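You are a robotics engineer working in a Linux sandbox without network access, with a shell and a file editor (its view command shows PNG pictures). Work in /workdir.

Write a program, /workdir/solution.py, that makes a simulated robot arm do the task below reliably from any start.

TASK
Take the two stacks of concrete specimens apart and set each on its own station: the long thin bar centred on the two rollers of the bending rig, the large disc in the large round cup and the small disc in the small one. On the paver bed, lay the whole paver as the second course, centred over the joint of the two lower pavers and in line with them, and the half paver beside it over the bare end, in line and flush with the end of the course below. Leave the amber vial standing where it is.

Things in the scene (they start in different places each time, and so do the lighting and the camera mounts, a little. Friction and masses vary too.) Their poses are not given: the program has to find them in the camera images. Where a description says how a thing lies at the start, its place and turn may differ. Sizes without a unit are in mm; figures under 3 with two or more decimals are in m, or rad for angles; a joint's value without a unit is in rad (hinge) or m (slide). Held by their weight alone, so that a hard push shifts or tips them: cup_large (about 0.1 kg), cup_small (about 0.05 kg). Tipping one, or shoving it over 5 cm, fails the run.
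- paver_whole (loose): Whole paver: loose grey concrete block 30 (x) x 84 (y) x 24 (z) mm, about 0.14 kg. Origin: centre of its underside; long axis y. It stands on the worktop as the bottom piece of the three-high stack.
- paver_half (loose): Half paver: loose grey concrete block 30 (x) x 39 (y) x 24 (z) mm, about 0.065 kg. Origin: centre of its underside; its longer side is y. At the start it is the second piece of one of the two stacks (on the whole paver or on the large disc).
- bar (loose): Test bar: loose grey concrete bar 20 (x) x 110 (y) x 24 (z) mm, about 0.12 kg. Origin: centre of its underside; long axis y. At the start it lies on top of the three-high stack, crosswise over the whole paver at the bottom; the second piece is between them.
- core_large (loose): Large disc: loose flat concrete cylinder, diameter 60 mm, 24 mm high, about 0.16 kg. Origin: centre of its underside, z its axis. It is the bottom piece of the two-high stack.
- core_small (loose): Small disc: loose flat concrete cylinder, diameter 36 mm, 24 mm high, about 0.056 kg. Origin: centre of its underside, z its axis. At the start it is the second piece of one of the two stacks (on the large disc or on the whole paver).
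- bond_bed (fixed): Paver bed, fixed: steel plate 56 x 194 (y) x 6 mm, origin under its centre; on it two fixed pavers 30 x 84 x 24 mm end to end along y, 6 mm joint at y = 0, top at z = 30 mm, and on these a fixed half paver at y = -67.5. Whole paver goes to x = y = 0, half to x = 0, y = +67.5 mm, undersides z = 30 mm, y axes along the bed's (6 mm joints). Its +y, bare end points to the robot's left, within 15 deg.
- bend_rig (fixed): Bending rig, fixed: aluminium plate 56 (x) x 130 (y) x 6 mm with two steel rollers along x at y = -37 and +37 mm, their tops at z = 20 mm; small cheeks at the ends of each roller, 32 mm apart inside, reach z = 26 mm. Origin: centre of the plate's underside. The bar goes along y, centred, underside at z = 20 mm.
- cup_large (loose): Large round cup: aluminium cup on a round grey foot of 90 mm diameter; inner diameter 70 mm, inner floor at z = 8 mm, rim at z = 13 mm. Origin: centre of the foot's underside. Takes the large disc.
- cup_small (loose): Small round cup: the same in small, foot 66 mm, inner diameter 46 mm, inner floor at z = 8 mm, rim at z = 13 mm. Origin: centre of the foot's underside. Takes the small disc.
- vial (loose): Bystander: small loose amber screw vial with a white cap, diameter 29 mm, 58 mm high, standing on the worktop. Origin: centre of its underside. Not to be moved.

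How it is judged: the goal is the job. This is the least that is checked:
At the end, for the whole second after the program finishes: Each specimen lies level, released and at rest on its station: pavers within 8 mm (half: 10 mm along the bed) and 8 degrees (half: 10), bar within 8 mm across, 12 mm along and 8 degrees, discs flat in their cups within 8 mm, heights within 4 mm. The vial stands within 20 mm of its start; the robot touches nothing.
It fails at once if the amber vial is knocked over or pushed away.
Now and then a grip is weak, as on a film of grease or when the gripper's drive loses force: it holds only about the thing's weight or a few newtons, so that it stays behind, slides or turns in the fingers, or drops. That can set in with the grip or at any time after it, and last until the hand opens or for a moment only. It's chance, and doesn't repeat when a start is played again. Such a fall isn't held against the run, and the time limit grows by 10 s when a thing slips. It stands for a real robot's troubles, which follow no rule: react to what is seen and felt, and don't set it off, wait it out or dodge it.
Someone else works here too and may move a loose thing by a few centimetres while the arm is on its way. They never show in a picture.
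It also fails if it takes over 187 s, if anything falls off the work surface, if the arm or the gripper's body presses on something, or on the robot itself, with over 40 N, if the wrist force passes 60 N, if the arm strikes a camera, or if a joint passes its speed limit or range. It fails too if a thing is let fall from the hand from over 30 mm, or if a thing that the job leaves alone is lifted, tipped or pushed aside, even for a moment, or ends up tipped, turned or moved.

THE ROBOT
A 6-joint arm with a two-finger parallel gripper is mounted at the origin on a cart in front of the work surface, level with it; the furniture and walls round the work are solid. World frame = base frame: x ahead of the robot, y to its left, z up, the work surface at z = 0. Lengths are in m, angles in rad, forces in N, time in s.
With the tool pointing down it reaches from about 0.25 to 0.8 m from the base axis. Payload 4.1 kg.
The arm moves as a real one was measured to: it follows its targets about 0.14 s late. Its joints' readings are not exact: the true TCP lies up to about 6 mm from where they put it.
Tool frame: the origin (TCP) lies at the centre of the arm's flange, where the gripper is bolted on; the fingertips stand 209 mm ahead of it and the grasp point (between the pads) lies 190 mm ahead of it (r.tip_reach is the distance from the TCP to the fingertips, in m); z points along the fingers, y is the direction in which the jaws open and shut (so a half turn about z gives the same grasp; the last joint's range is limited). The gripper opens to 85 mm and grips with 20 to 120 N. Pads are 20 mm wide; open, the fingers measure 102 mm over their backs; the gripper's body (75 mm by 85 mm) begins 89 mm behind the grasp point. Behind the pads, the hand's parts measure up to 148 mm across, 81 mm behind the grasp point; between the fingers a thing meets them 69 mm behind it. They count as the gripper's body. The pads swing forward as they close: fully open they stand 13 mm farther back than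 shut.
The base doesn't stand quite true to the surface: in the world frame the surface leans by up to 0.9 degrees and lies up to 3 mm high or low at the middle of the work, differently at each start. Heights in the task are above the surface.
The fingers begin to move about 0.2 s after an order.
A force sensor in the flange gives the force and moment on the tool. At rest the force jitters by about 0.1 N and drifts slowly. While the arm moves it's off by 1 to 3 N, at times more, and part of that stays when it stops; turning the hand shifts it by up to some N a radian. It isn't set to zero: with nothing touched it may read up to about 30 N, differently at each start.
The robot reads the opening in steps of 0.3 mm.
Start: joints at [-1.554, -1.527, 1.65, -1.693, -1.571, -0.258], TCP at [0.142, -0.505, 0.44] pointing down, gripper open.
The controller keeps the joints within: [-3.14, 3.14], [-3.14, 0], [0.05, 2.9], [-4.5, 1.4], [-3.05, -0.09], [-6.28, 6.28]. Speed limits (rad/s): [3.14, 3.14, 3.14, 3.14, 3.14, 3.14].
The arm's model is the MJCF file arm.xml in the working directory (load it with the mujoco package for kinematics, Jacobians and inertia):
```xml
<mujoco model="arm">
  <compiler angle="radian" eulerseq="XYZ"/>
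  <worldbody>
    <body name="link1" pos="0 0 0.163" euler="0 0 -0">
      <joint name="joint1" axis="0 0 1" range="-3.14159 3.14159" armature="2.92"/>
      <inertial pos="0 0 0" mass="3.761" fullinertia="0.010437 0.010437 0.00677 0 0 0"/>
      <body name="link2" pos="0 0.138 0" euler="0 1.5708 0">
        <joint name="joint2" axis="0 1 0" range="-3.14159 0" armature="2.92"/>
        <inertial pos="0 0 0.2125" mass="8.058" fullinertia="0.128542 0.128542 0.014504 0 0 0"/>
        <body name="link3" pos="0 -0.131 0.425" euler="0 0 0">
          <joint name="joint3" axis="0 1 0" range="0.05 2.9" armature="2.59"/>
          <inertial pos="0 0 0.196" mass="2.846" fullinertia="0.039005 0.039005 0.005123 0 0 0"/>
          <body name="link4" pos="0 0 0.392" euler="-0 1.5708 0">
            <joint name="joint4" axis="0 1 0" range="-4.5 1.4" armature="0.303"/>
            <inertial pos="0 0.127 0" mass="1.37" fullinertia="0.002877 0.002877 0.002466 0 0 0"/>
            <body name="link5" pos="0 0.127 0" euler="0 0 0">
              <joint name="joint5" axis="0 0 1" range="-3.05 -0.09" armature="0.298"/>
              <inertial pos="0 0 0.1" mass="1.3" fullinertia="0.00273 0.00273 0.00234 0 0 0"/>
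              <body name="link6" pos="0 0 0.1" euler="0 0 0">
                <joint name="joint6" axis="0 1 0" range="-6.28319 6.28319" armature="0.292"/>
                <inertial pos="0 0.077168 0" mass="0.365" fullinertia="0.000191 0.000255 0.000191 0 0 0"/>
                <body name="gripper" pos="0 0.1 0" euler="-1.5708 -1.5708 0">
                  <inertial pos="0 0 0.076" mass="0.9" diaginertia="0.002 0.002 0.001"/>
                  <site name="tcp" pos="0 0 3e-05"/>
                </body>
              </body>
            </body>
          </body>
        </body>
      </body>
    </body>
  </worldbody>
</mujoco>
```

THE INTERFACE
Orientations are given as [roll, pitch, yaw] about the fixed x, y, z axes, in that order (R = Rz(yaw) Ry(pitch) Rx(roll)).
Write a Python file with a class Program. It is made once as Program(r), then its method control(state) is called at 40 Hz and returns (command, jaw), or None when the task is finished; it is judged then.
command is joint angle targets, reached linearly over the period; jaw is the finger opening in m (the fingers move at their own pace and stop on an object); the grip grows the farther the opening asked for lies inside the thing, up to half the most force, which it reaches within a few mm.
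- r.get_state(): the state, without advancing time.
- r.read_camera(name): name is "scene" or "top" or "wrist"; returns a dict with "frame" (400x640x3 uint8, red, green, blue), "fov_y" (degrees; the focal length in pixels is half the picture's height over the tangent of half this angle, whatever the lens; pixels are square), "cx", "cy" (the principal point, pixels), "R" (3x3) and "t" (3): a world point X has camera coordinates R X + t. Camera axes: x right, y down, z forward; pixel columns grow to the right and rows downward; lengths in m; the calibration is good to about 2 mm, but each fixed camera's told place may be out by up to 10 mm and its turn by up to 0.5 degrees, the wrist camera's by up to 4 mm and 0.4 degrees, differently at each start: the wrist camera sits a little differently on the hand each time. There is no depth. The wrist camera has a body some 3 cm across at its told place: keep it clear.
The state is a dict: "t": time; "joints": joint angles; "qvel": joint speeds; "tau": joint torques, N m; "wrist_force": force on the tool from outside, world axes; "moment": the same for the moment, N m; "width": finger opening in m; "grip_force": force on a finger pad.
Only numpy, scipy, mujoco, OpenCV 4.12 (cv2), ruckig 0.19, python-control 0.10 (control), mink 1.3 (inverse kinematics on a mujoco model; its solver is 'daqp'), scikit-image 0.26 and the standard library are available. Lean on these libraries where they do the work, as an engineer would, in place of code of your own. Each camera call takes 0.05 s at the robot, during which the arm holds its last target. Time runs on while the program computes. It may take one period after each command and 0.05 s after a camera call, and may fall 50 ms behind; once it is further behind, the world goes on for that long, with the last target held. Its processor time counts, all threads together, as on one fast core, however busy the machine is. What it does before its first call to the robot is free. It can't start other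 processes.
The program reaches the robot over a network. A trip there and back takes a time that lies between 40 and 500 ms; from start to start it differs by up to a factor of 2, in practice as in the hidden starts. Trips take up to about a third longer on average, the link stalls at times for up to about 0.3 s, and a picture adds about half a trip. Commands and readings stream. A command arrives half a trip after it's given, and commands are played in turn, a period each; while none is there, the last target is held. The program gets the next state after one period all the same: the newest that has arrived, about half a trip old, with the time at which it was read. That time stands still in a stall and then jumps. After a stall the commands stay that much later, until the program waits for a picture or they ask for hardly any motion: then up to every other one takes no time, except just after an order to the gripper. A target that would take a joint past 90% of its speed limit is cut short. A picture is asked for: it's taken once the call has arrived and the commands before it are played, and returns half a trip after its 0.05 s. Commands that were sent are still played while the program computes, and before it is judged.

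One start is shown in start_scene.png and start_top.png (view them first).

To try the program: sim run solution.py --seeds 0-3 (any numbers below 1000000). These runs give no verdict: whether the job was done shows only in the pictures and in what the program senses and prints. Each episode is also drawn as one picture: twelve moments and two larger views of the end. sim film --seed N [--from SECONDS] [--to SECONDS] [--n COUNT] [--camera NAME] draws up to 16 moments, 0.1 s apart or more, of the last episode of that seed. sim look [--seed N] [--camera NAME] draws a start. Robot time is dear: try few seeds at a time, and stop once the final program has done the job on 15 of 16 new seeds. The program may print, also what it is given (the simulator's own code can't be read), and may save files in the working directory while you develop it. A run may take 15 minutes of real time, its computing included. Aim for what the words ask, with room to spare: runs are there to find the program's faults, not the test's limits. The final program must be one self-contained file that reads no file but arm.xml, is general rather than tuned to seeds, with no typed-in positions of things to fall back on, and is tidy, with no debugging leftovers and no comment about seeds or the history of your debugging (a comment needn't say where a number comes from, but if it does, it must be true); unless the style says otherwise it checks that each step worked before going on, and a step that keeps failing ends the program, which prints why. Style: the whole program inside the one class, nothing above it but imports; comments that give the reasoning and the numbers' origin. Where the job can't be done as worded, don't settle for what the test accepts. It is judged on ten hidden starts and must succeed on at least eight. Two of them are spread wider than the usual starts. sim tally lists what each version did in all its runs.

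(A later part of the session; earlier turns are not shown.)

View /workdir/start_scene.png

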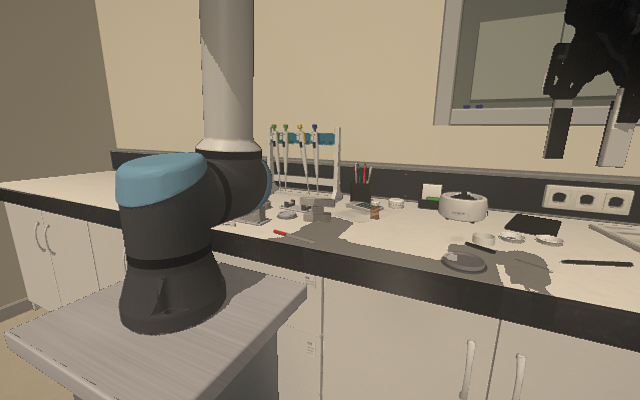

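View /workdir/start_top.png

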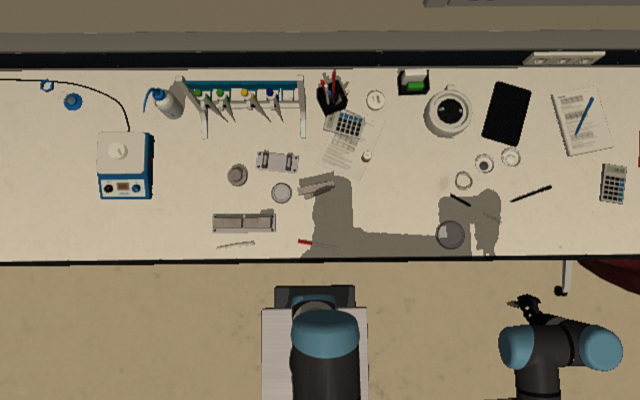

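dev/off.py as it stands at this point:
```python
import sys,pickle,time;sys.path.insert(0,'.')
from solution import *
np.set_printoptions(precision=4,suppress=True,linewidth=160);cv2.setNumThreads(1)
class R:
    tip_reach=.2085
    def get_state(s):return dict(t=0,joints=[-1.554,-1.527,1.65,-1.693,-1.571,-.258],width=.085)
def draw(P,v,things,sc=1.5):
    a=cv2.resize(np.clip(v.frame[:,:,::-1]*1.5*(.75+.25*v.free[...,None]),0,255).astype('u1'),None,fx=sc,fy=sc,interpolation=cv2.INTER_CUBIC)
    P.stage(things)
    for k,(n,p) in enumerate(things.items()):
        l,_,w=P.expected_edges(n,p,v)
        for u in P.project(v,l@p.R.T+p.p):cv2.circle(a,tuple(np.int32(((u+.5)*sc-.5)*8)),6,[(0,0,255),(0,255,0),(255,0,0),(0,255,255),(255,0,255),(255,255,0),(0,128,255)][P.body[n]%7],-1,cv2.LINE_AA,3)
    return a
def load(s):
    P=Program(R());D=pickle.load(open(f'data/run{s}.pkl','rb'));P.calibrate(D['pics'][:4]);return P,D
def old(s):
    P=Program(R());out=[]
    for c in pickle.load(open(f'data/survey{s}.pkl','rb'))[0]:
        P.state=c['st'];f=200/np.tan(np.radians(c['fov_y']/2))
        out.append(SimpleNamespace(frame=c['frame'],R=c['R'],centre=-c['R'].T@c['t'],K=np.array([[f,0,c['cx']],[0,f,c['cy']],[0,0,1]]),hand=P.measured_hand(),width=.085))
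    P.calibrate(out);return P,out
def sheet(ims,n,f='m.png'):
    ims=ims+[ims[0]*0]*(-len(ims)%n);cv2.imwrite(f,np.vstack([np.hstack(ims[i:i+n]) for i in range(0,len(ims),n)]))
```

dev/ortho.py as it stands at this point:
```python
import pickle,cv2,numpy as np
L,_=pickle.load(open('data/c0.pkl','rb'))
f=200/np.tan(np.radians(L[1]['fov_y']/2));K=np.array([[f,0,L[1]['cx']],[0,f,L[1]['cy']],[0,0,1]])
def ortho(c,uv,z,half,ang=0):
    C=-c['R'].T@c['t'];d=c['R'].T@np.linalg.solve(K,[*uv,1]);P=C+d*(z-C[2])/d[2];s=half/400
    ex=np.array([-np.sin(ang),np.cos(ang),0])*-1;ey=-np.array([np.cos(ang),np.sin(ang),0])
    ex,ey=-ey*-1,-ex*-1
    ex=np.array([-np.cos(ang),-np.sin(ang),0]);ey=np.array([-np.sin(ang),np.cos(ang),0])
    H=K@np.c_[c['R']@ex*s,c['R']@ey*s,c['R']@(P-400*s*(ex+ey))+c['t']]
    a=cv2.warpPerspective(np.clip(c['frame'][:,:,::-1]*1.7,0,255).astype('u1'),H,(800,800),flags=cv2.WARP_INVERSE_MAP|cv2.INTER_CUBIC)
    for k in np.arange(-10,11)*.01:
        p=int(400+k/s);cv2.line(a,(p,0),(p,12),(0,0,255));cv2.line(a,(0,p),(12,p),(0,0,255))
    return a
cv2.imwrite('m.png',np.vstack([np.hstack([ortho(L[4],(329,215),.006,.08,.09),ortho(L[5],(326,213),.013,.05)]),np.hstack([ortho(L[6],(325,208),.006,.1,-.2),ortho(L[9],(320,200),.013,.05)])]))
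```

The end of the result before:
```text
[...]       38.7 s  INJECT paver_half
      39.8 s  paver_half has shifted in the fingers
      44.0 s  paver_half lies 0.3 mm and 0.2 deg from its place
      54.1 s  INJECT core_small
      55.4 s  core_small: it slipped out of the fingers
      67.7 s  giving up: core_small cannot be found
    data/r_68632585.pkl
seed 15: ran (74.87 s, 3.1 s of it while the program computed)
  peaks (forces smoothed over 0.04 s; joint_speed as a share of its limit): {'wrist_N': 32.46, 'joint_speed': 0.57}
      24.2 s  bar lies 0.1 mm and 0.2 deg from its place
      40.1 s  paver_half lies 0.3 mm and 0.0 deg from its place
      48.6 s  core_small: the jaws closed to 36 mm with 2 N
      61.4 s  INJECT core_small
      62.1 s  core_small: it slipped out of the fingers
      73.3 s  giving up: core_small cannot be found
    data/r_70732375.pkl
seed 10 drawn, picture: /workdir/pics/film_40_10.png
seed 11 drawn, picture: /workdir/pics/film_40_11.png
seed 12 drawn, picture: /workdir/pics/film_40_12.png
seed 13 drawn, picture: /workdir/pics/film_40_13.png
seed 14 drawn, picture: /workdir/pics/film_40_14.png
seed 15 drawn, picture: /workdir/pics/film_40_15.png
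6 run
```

```bash
cd /workdir; sim film --seed 13 --from 52 --to 56.7 --n 6 --camera top; tail -8 data/run14.txt; tail -8 data/run15.txt; python - <<'E'
import sys;sys.path.insert(0,'dev')
from off import *
ims=[]
for s in(14,15):
    P,D=load(s)
    for i in(-6,-5,-3,-2):ims.append(np.clip(D['pics'][i].frame[:,:,::-1]*1.4,0,255).astype('u1'))
sheet(ims,2)
E
```

View /workdir/m.png

View /workdir/pics/film_40_13.png

```text
picture: /workdir/pics/part_0_13.png
  44.0   track paver_half [11] sc 0.65 d [ 0.3  0.1 -0.6] yaw 9.4
  44.0 s  paver_half lies 0.3 mm and 0.2 deg from its place
  46.6   track core_small [12] sc 0.57 d [ 1.   1.2 -1.7] yaw 7.8
  48.2   track core_small [12, 13] sc 0.62 d [ 0.   0.1 -0.4] yaw 7.8
  51.4   feel False from 6.0 end 0.0 above limit
  54.1 s  INJECT core_small
  55.4 s  core_small: it slipped out of the fingers
  67.7 s  giving up: core_small cannot be found
  46.0   feel False from 6.0 end 0.0 above limit
  48.6 s  core_small: the jaws closed to 36 mm with 2 N
  53.9   track core_small [16] sc 0.74 d [ 1.  -0.1 -2.5] yaw 0.0
  55.3   track core_small [16, 17] sc 0.78 d [-1.  -0.1  2. ] yaw 0.0
  57.9   feel False from 6.0 end 0.0 above limit
  61.4 s  INJECT core_small
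  62.1 s  core_small: it slipped out of the fingers
  73.3 s  giving up: core_small cannot be found
```

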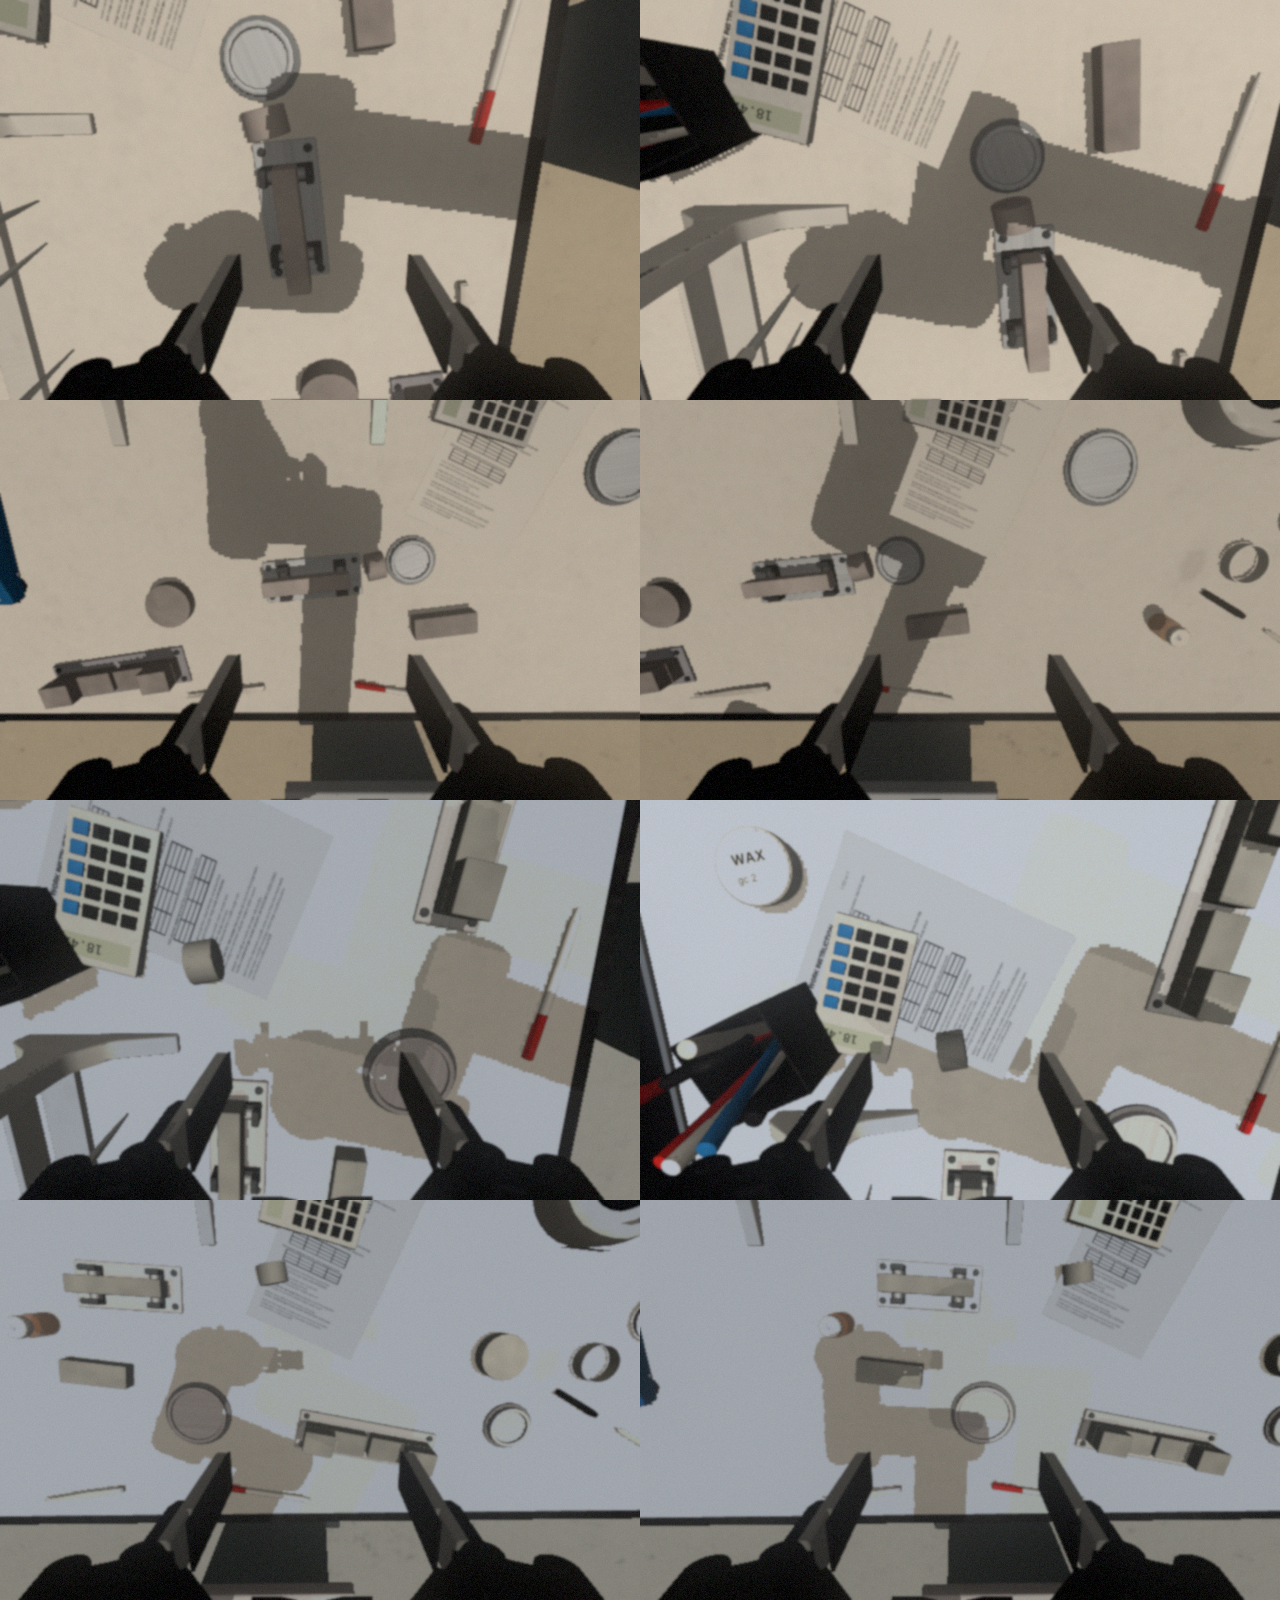

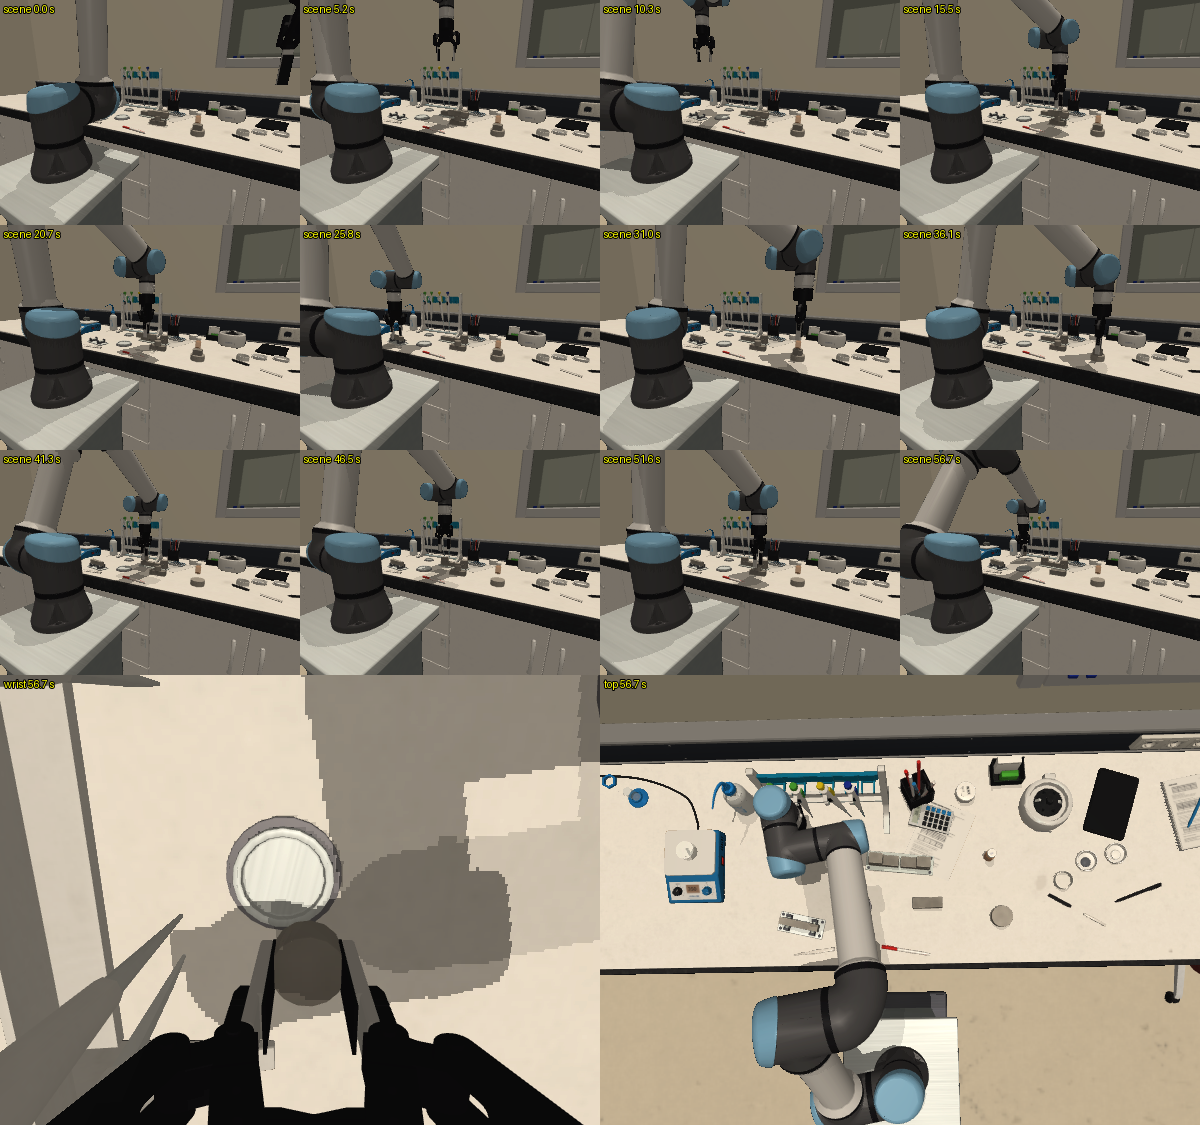

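```bash
cd /workdir; for s in 13 $(seq 100 134); do sim look --seed $s --camera top; done | awk '{print $2}' > dev/looks.txt; python - <<'E'
import cv2,numpy as np,sys,pickle
sys.path.insert(0,'dev')
from off import sheet
fs=open('dev/looks.txt').read().split()
sheet([cv2.resize(cv2.imread(f)[70:270,140:520],None,fx=1.25,fy=1.25) for f in fs[:32]],4)
L,_=pickle.load(open('data/c0.pkl','rb'))
D=pickle.load(open('data/run6.pkl','rb'))
sheet([np.clip(x[:,:,::-1]*1.5,0,255).astype('u1') for x in(L[5]['frame'],L[6]['frame'],D['pics'][4].frame,D['pics'][5].frame)],2,'m2.png')
E
```

View /workdir/m.png

View /workdir/m2.png

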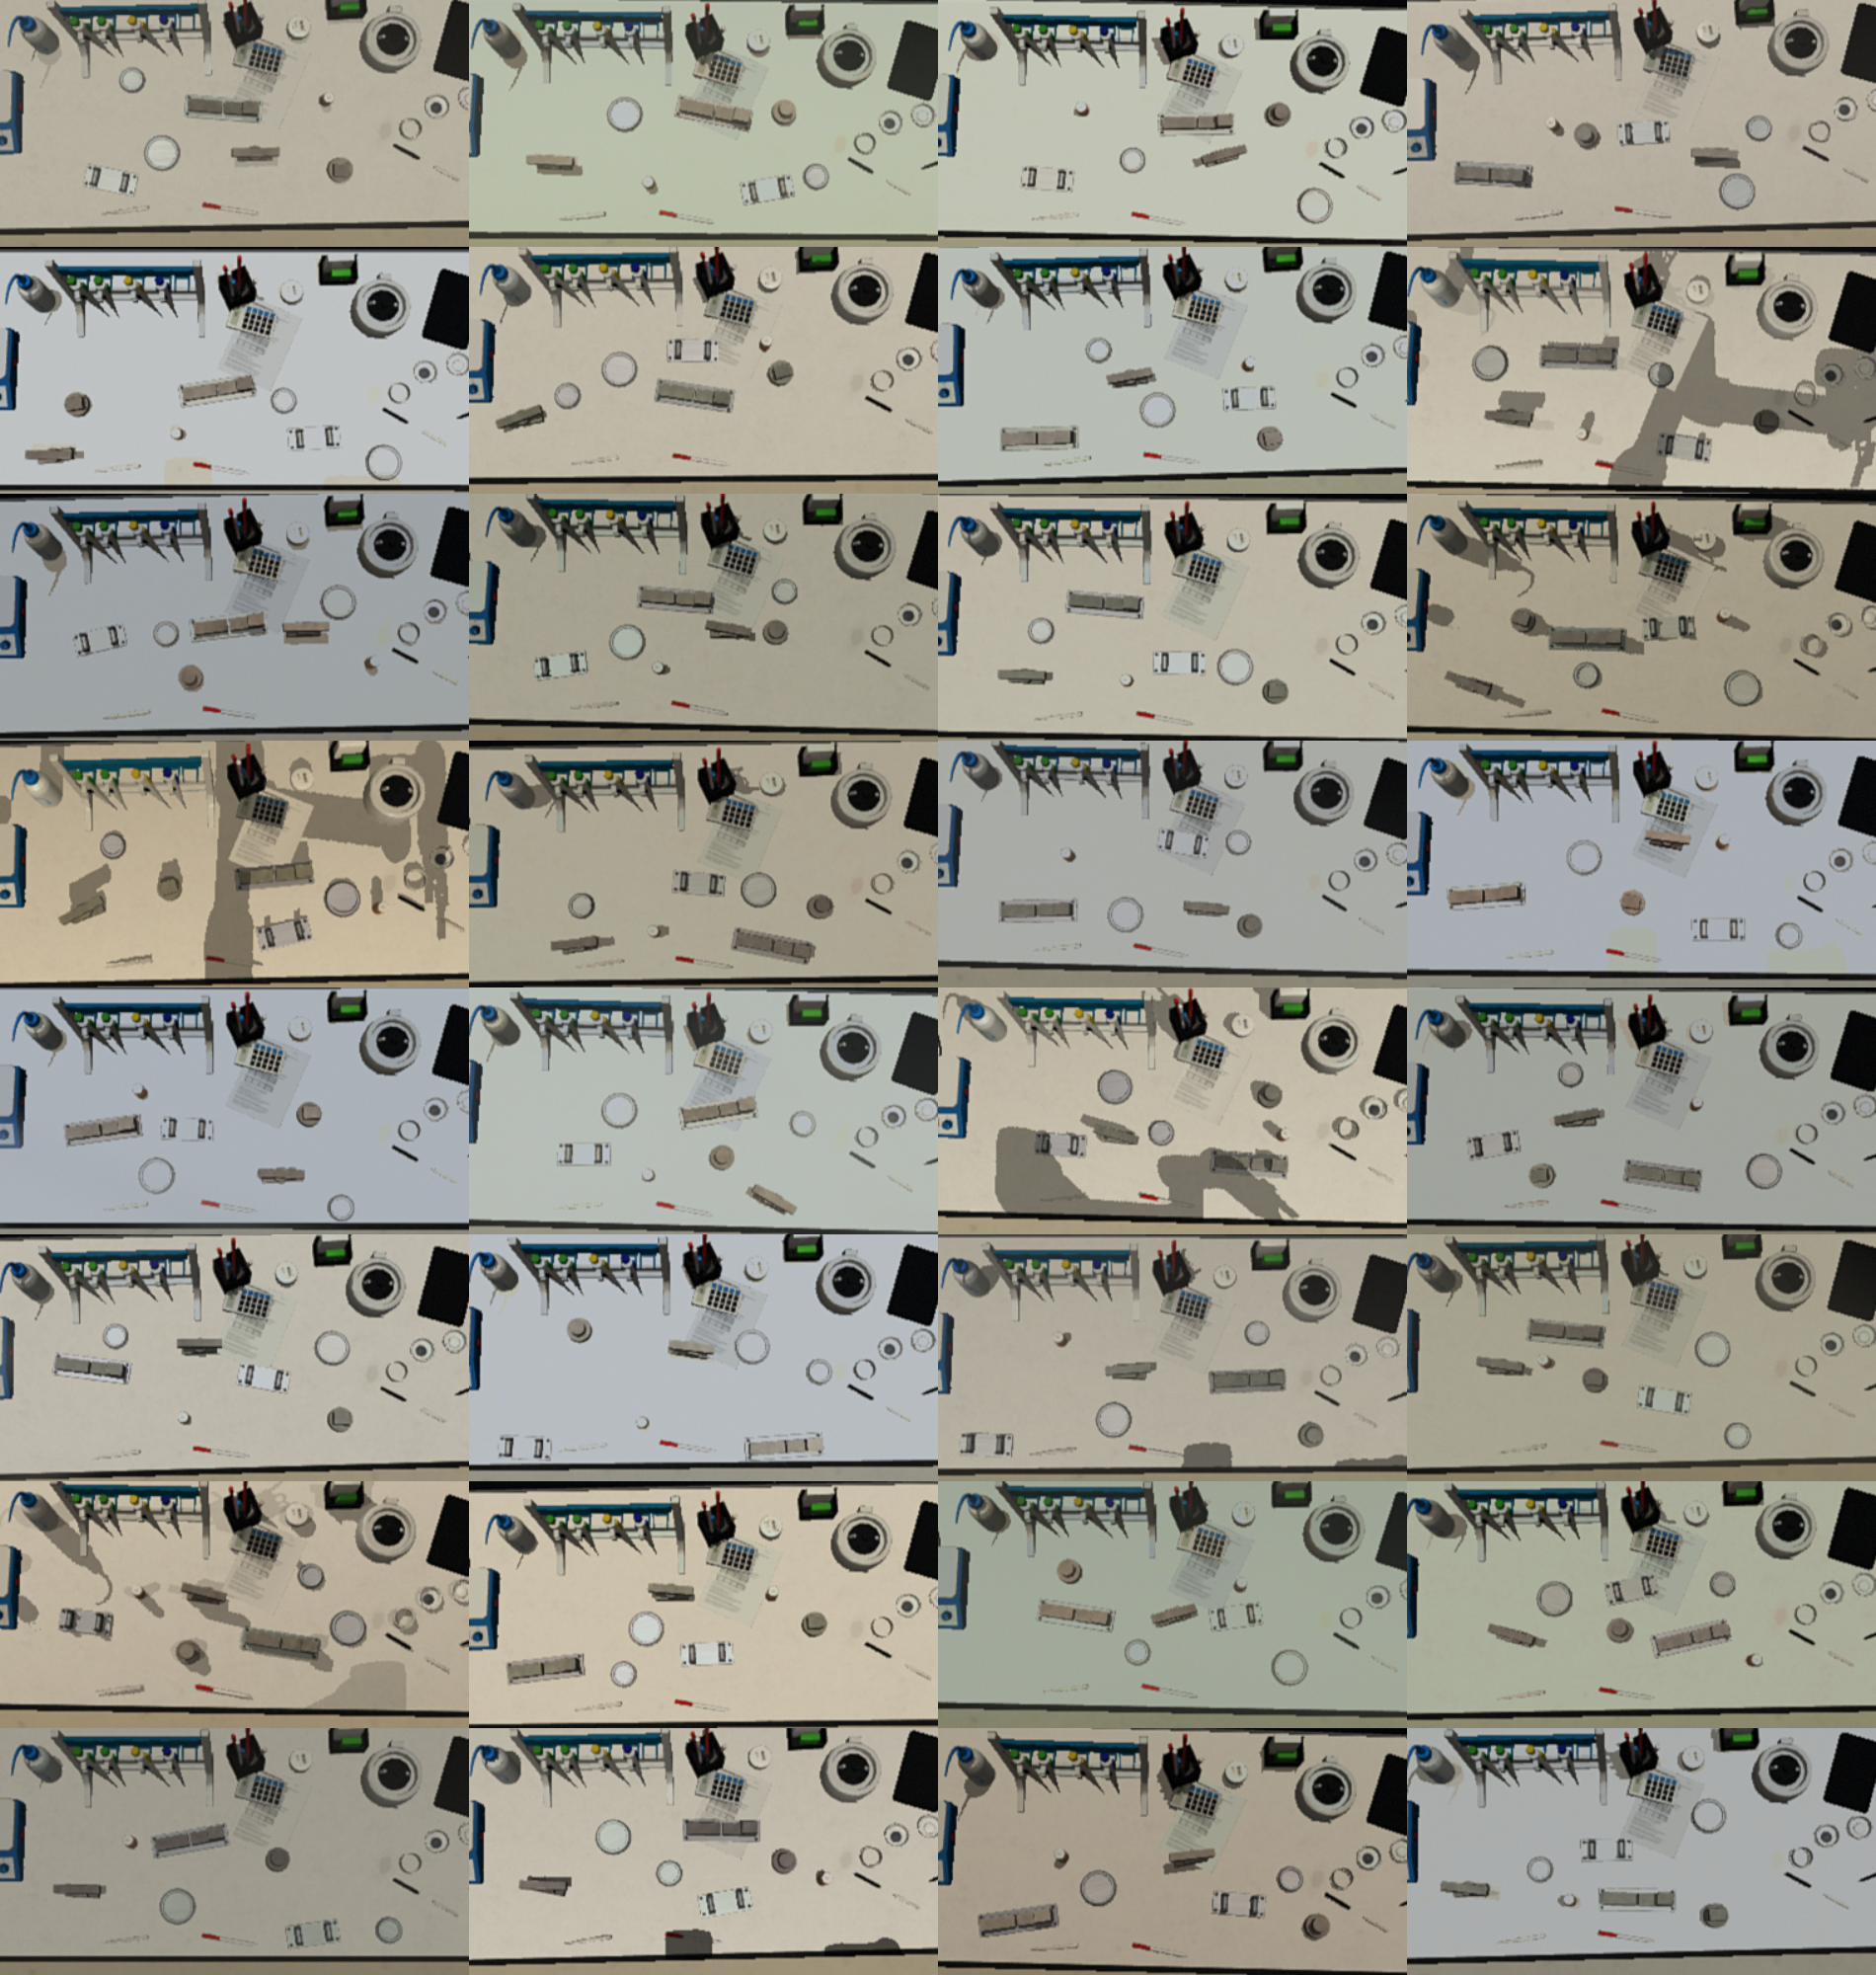

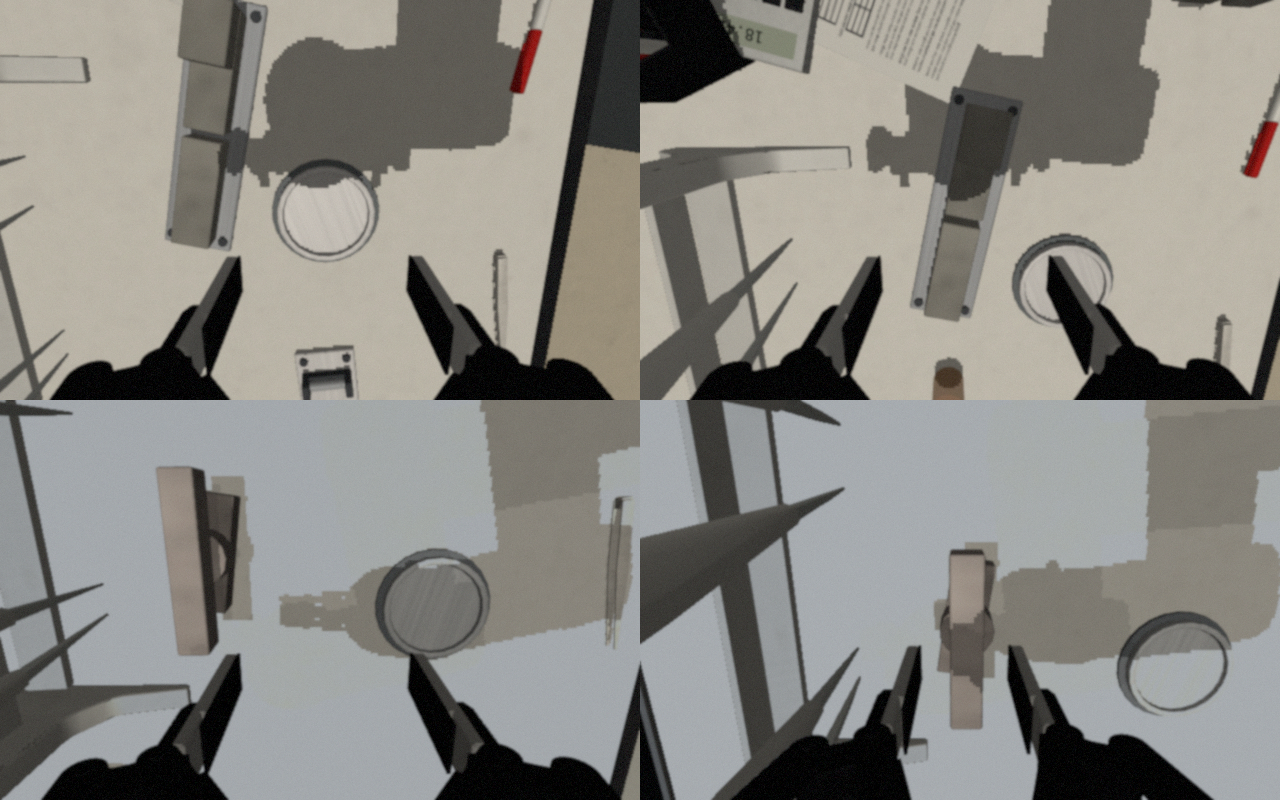

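```bash
cd /workdir; cat > dev/t11.py <<'E'
from off import *
P,D=load(6);V=[P.view_of(D['pics'][i]) for i in(4,5)]
ray=lambda v,u:(lambda d:d/np.linalg.norm(d))(np.linalg.solve(v.K@v.R,[*u,1]))
def tri(a,b):
    A=0;B=0
    for v,u in zip(V,(a,b)):
        d=ray(v,u);M=np.eye(3)-np.outer(d,d);A=A+M;B=B+M@v.centre
    X=np.linalg.solve(A,B);return X,[P.project(v,X[None])[0]-u for v,u in zip(V,(a,b))]
for a,b in[((103,185),(219,248)),((108,214),(219,277)),((25,11),(204,89))]:print(tri(a,b))
# axis: intersect the two planes through tip and a point up the pipette
n=[np.cross(ray(V[0],(103,185)),ray(V[0],(0,217))),np.cross(ray(V[1],(219,248)),ray(V[1],(150,330)))];d=np.cross(*n);print(d/d[2])
v=V[1];tip=tri((25,11),(204,89))[0];n=np.cross(ray(v,(204,89)),ray(v,(0,187)));print('slope if in xz',-n[2]/n[0],v.centre)
E
python dev/t11.py; sim film --seed 13 --from 56 --to 56.7 --n 4 --camera scene
```

View /workdir/pics/part_0_13.png

```text
(array([0.7234, 0.2435, 0.0291]), [array([ 0.5414, -0.768 ]), array([-0.4758,  0.7909])])
(array([0.725 , 0.2668, 0.0275]), [array([-0.2477,  0.3274]), array([ 0.2132, -0.3415])])
(array([0.7094, 0.1381, 0.0897]), [array([  2.941 , -10.6989]), array([-3.7485, 10.1327])])
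[ 0.0329 -0.0439  1.    ]
slope if in xz -0.3313017898421673 [0.6507 0.1364 0.2808]
picture: /workdir/pics/part_1_13.png
```

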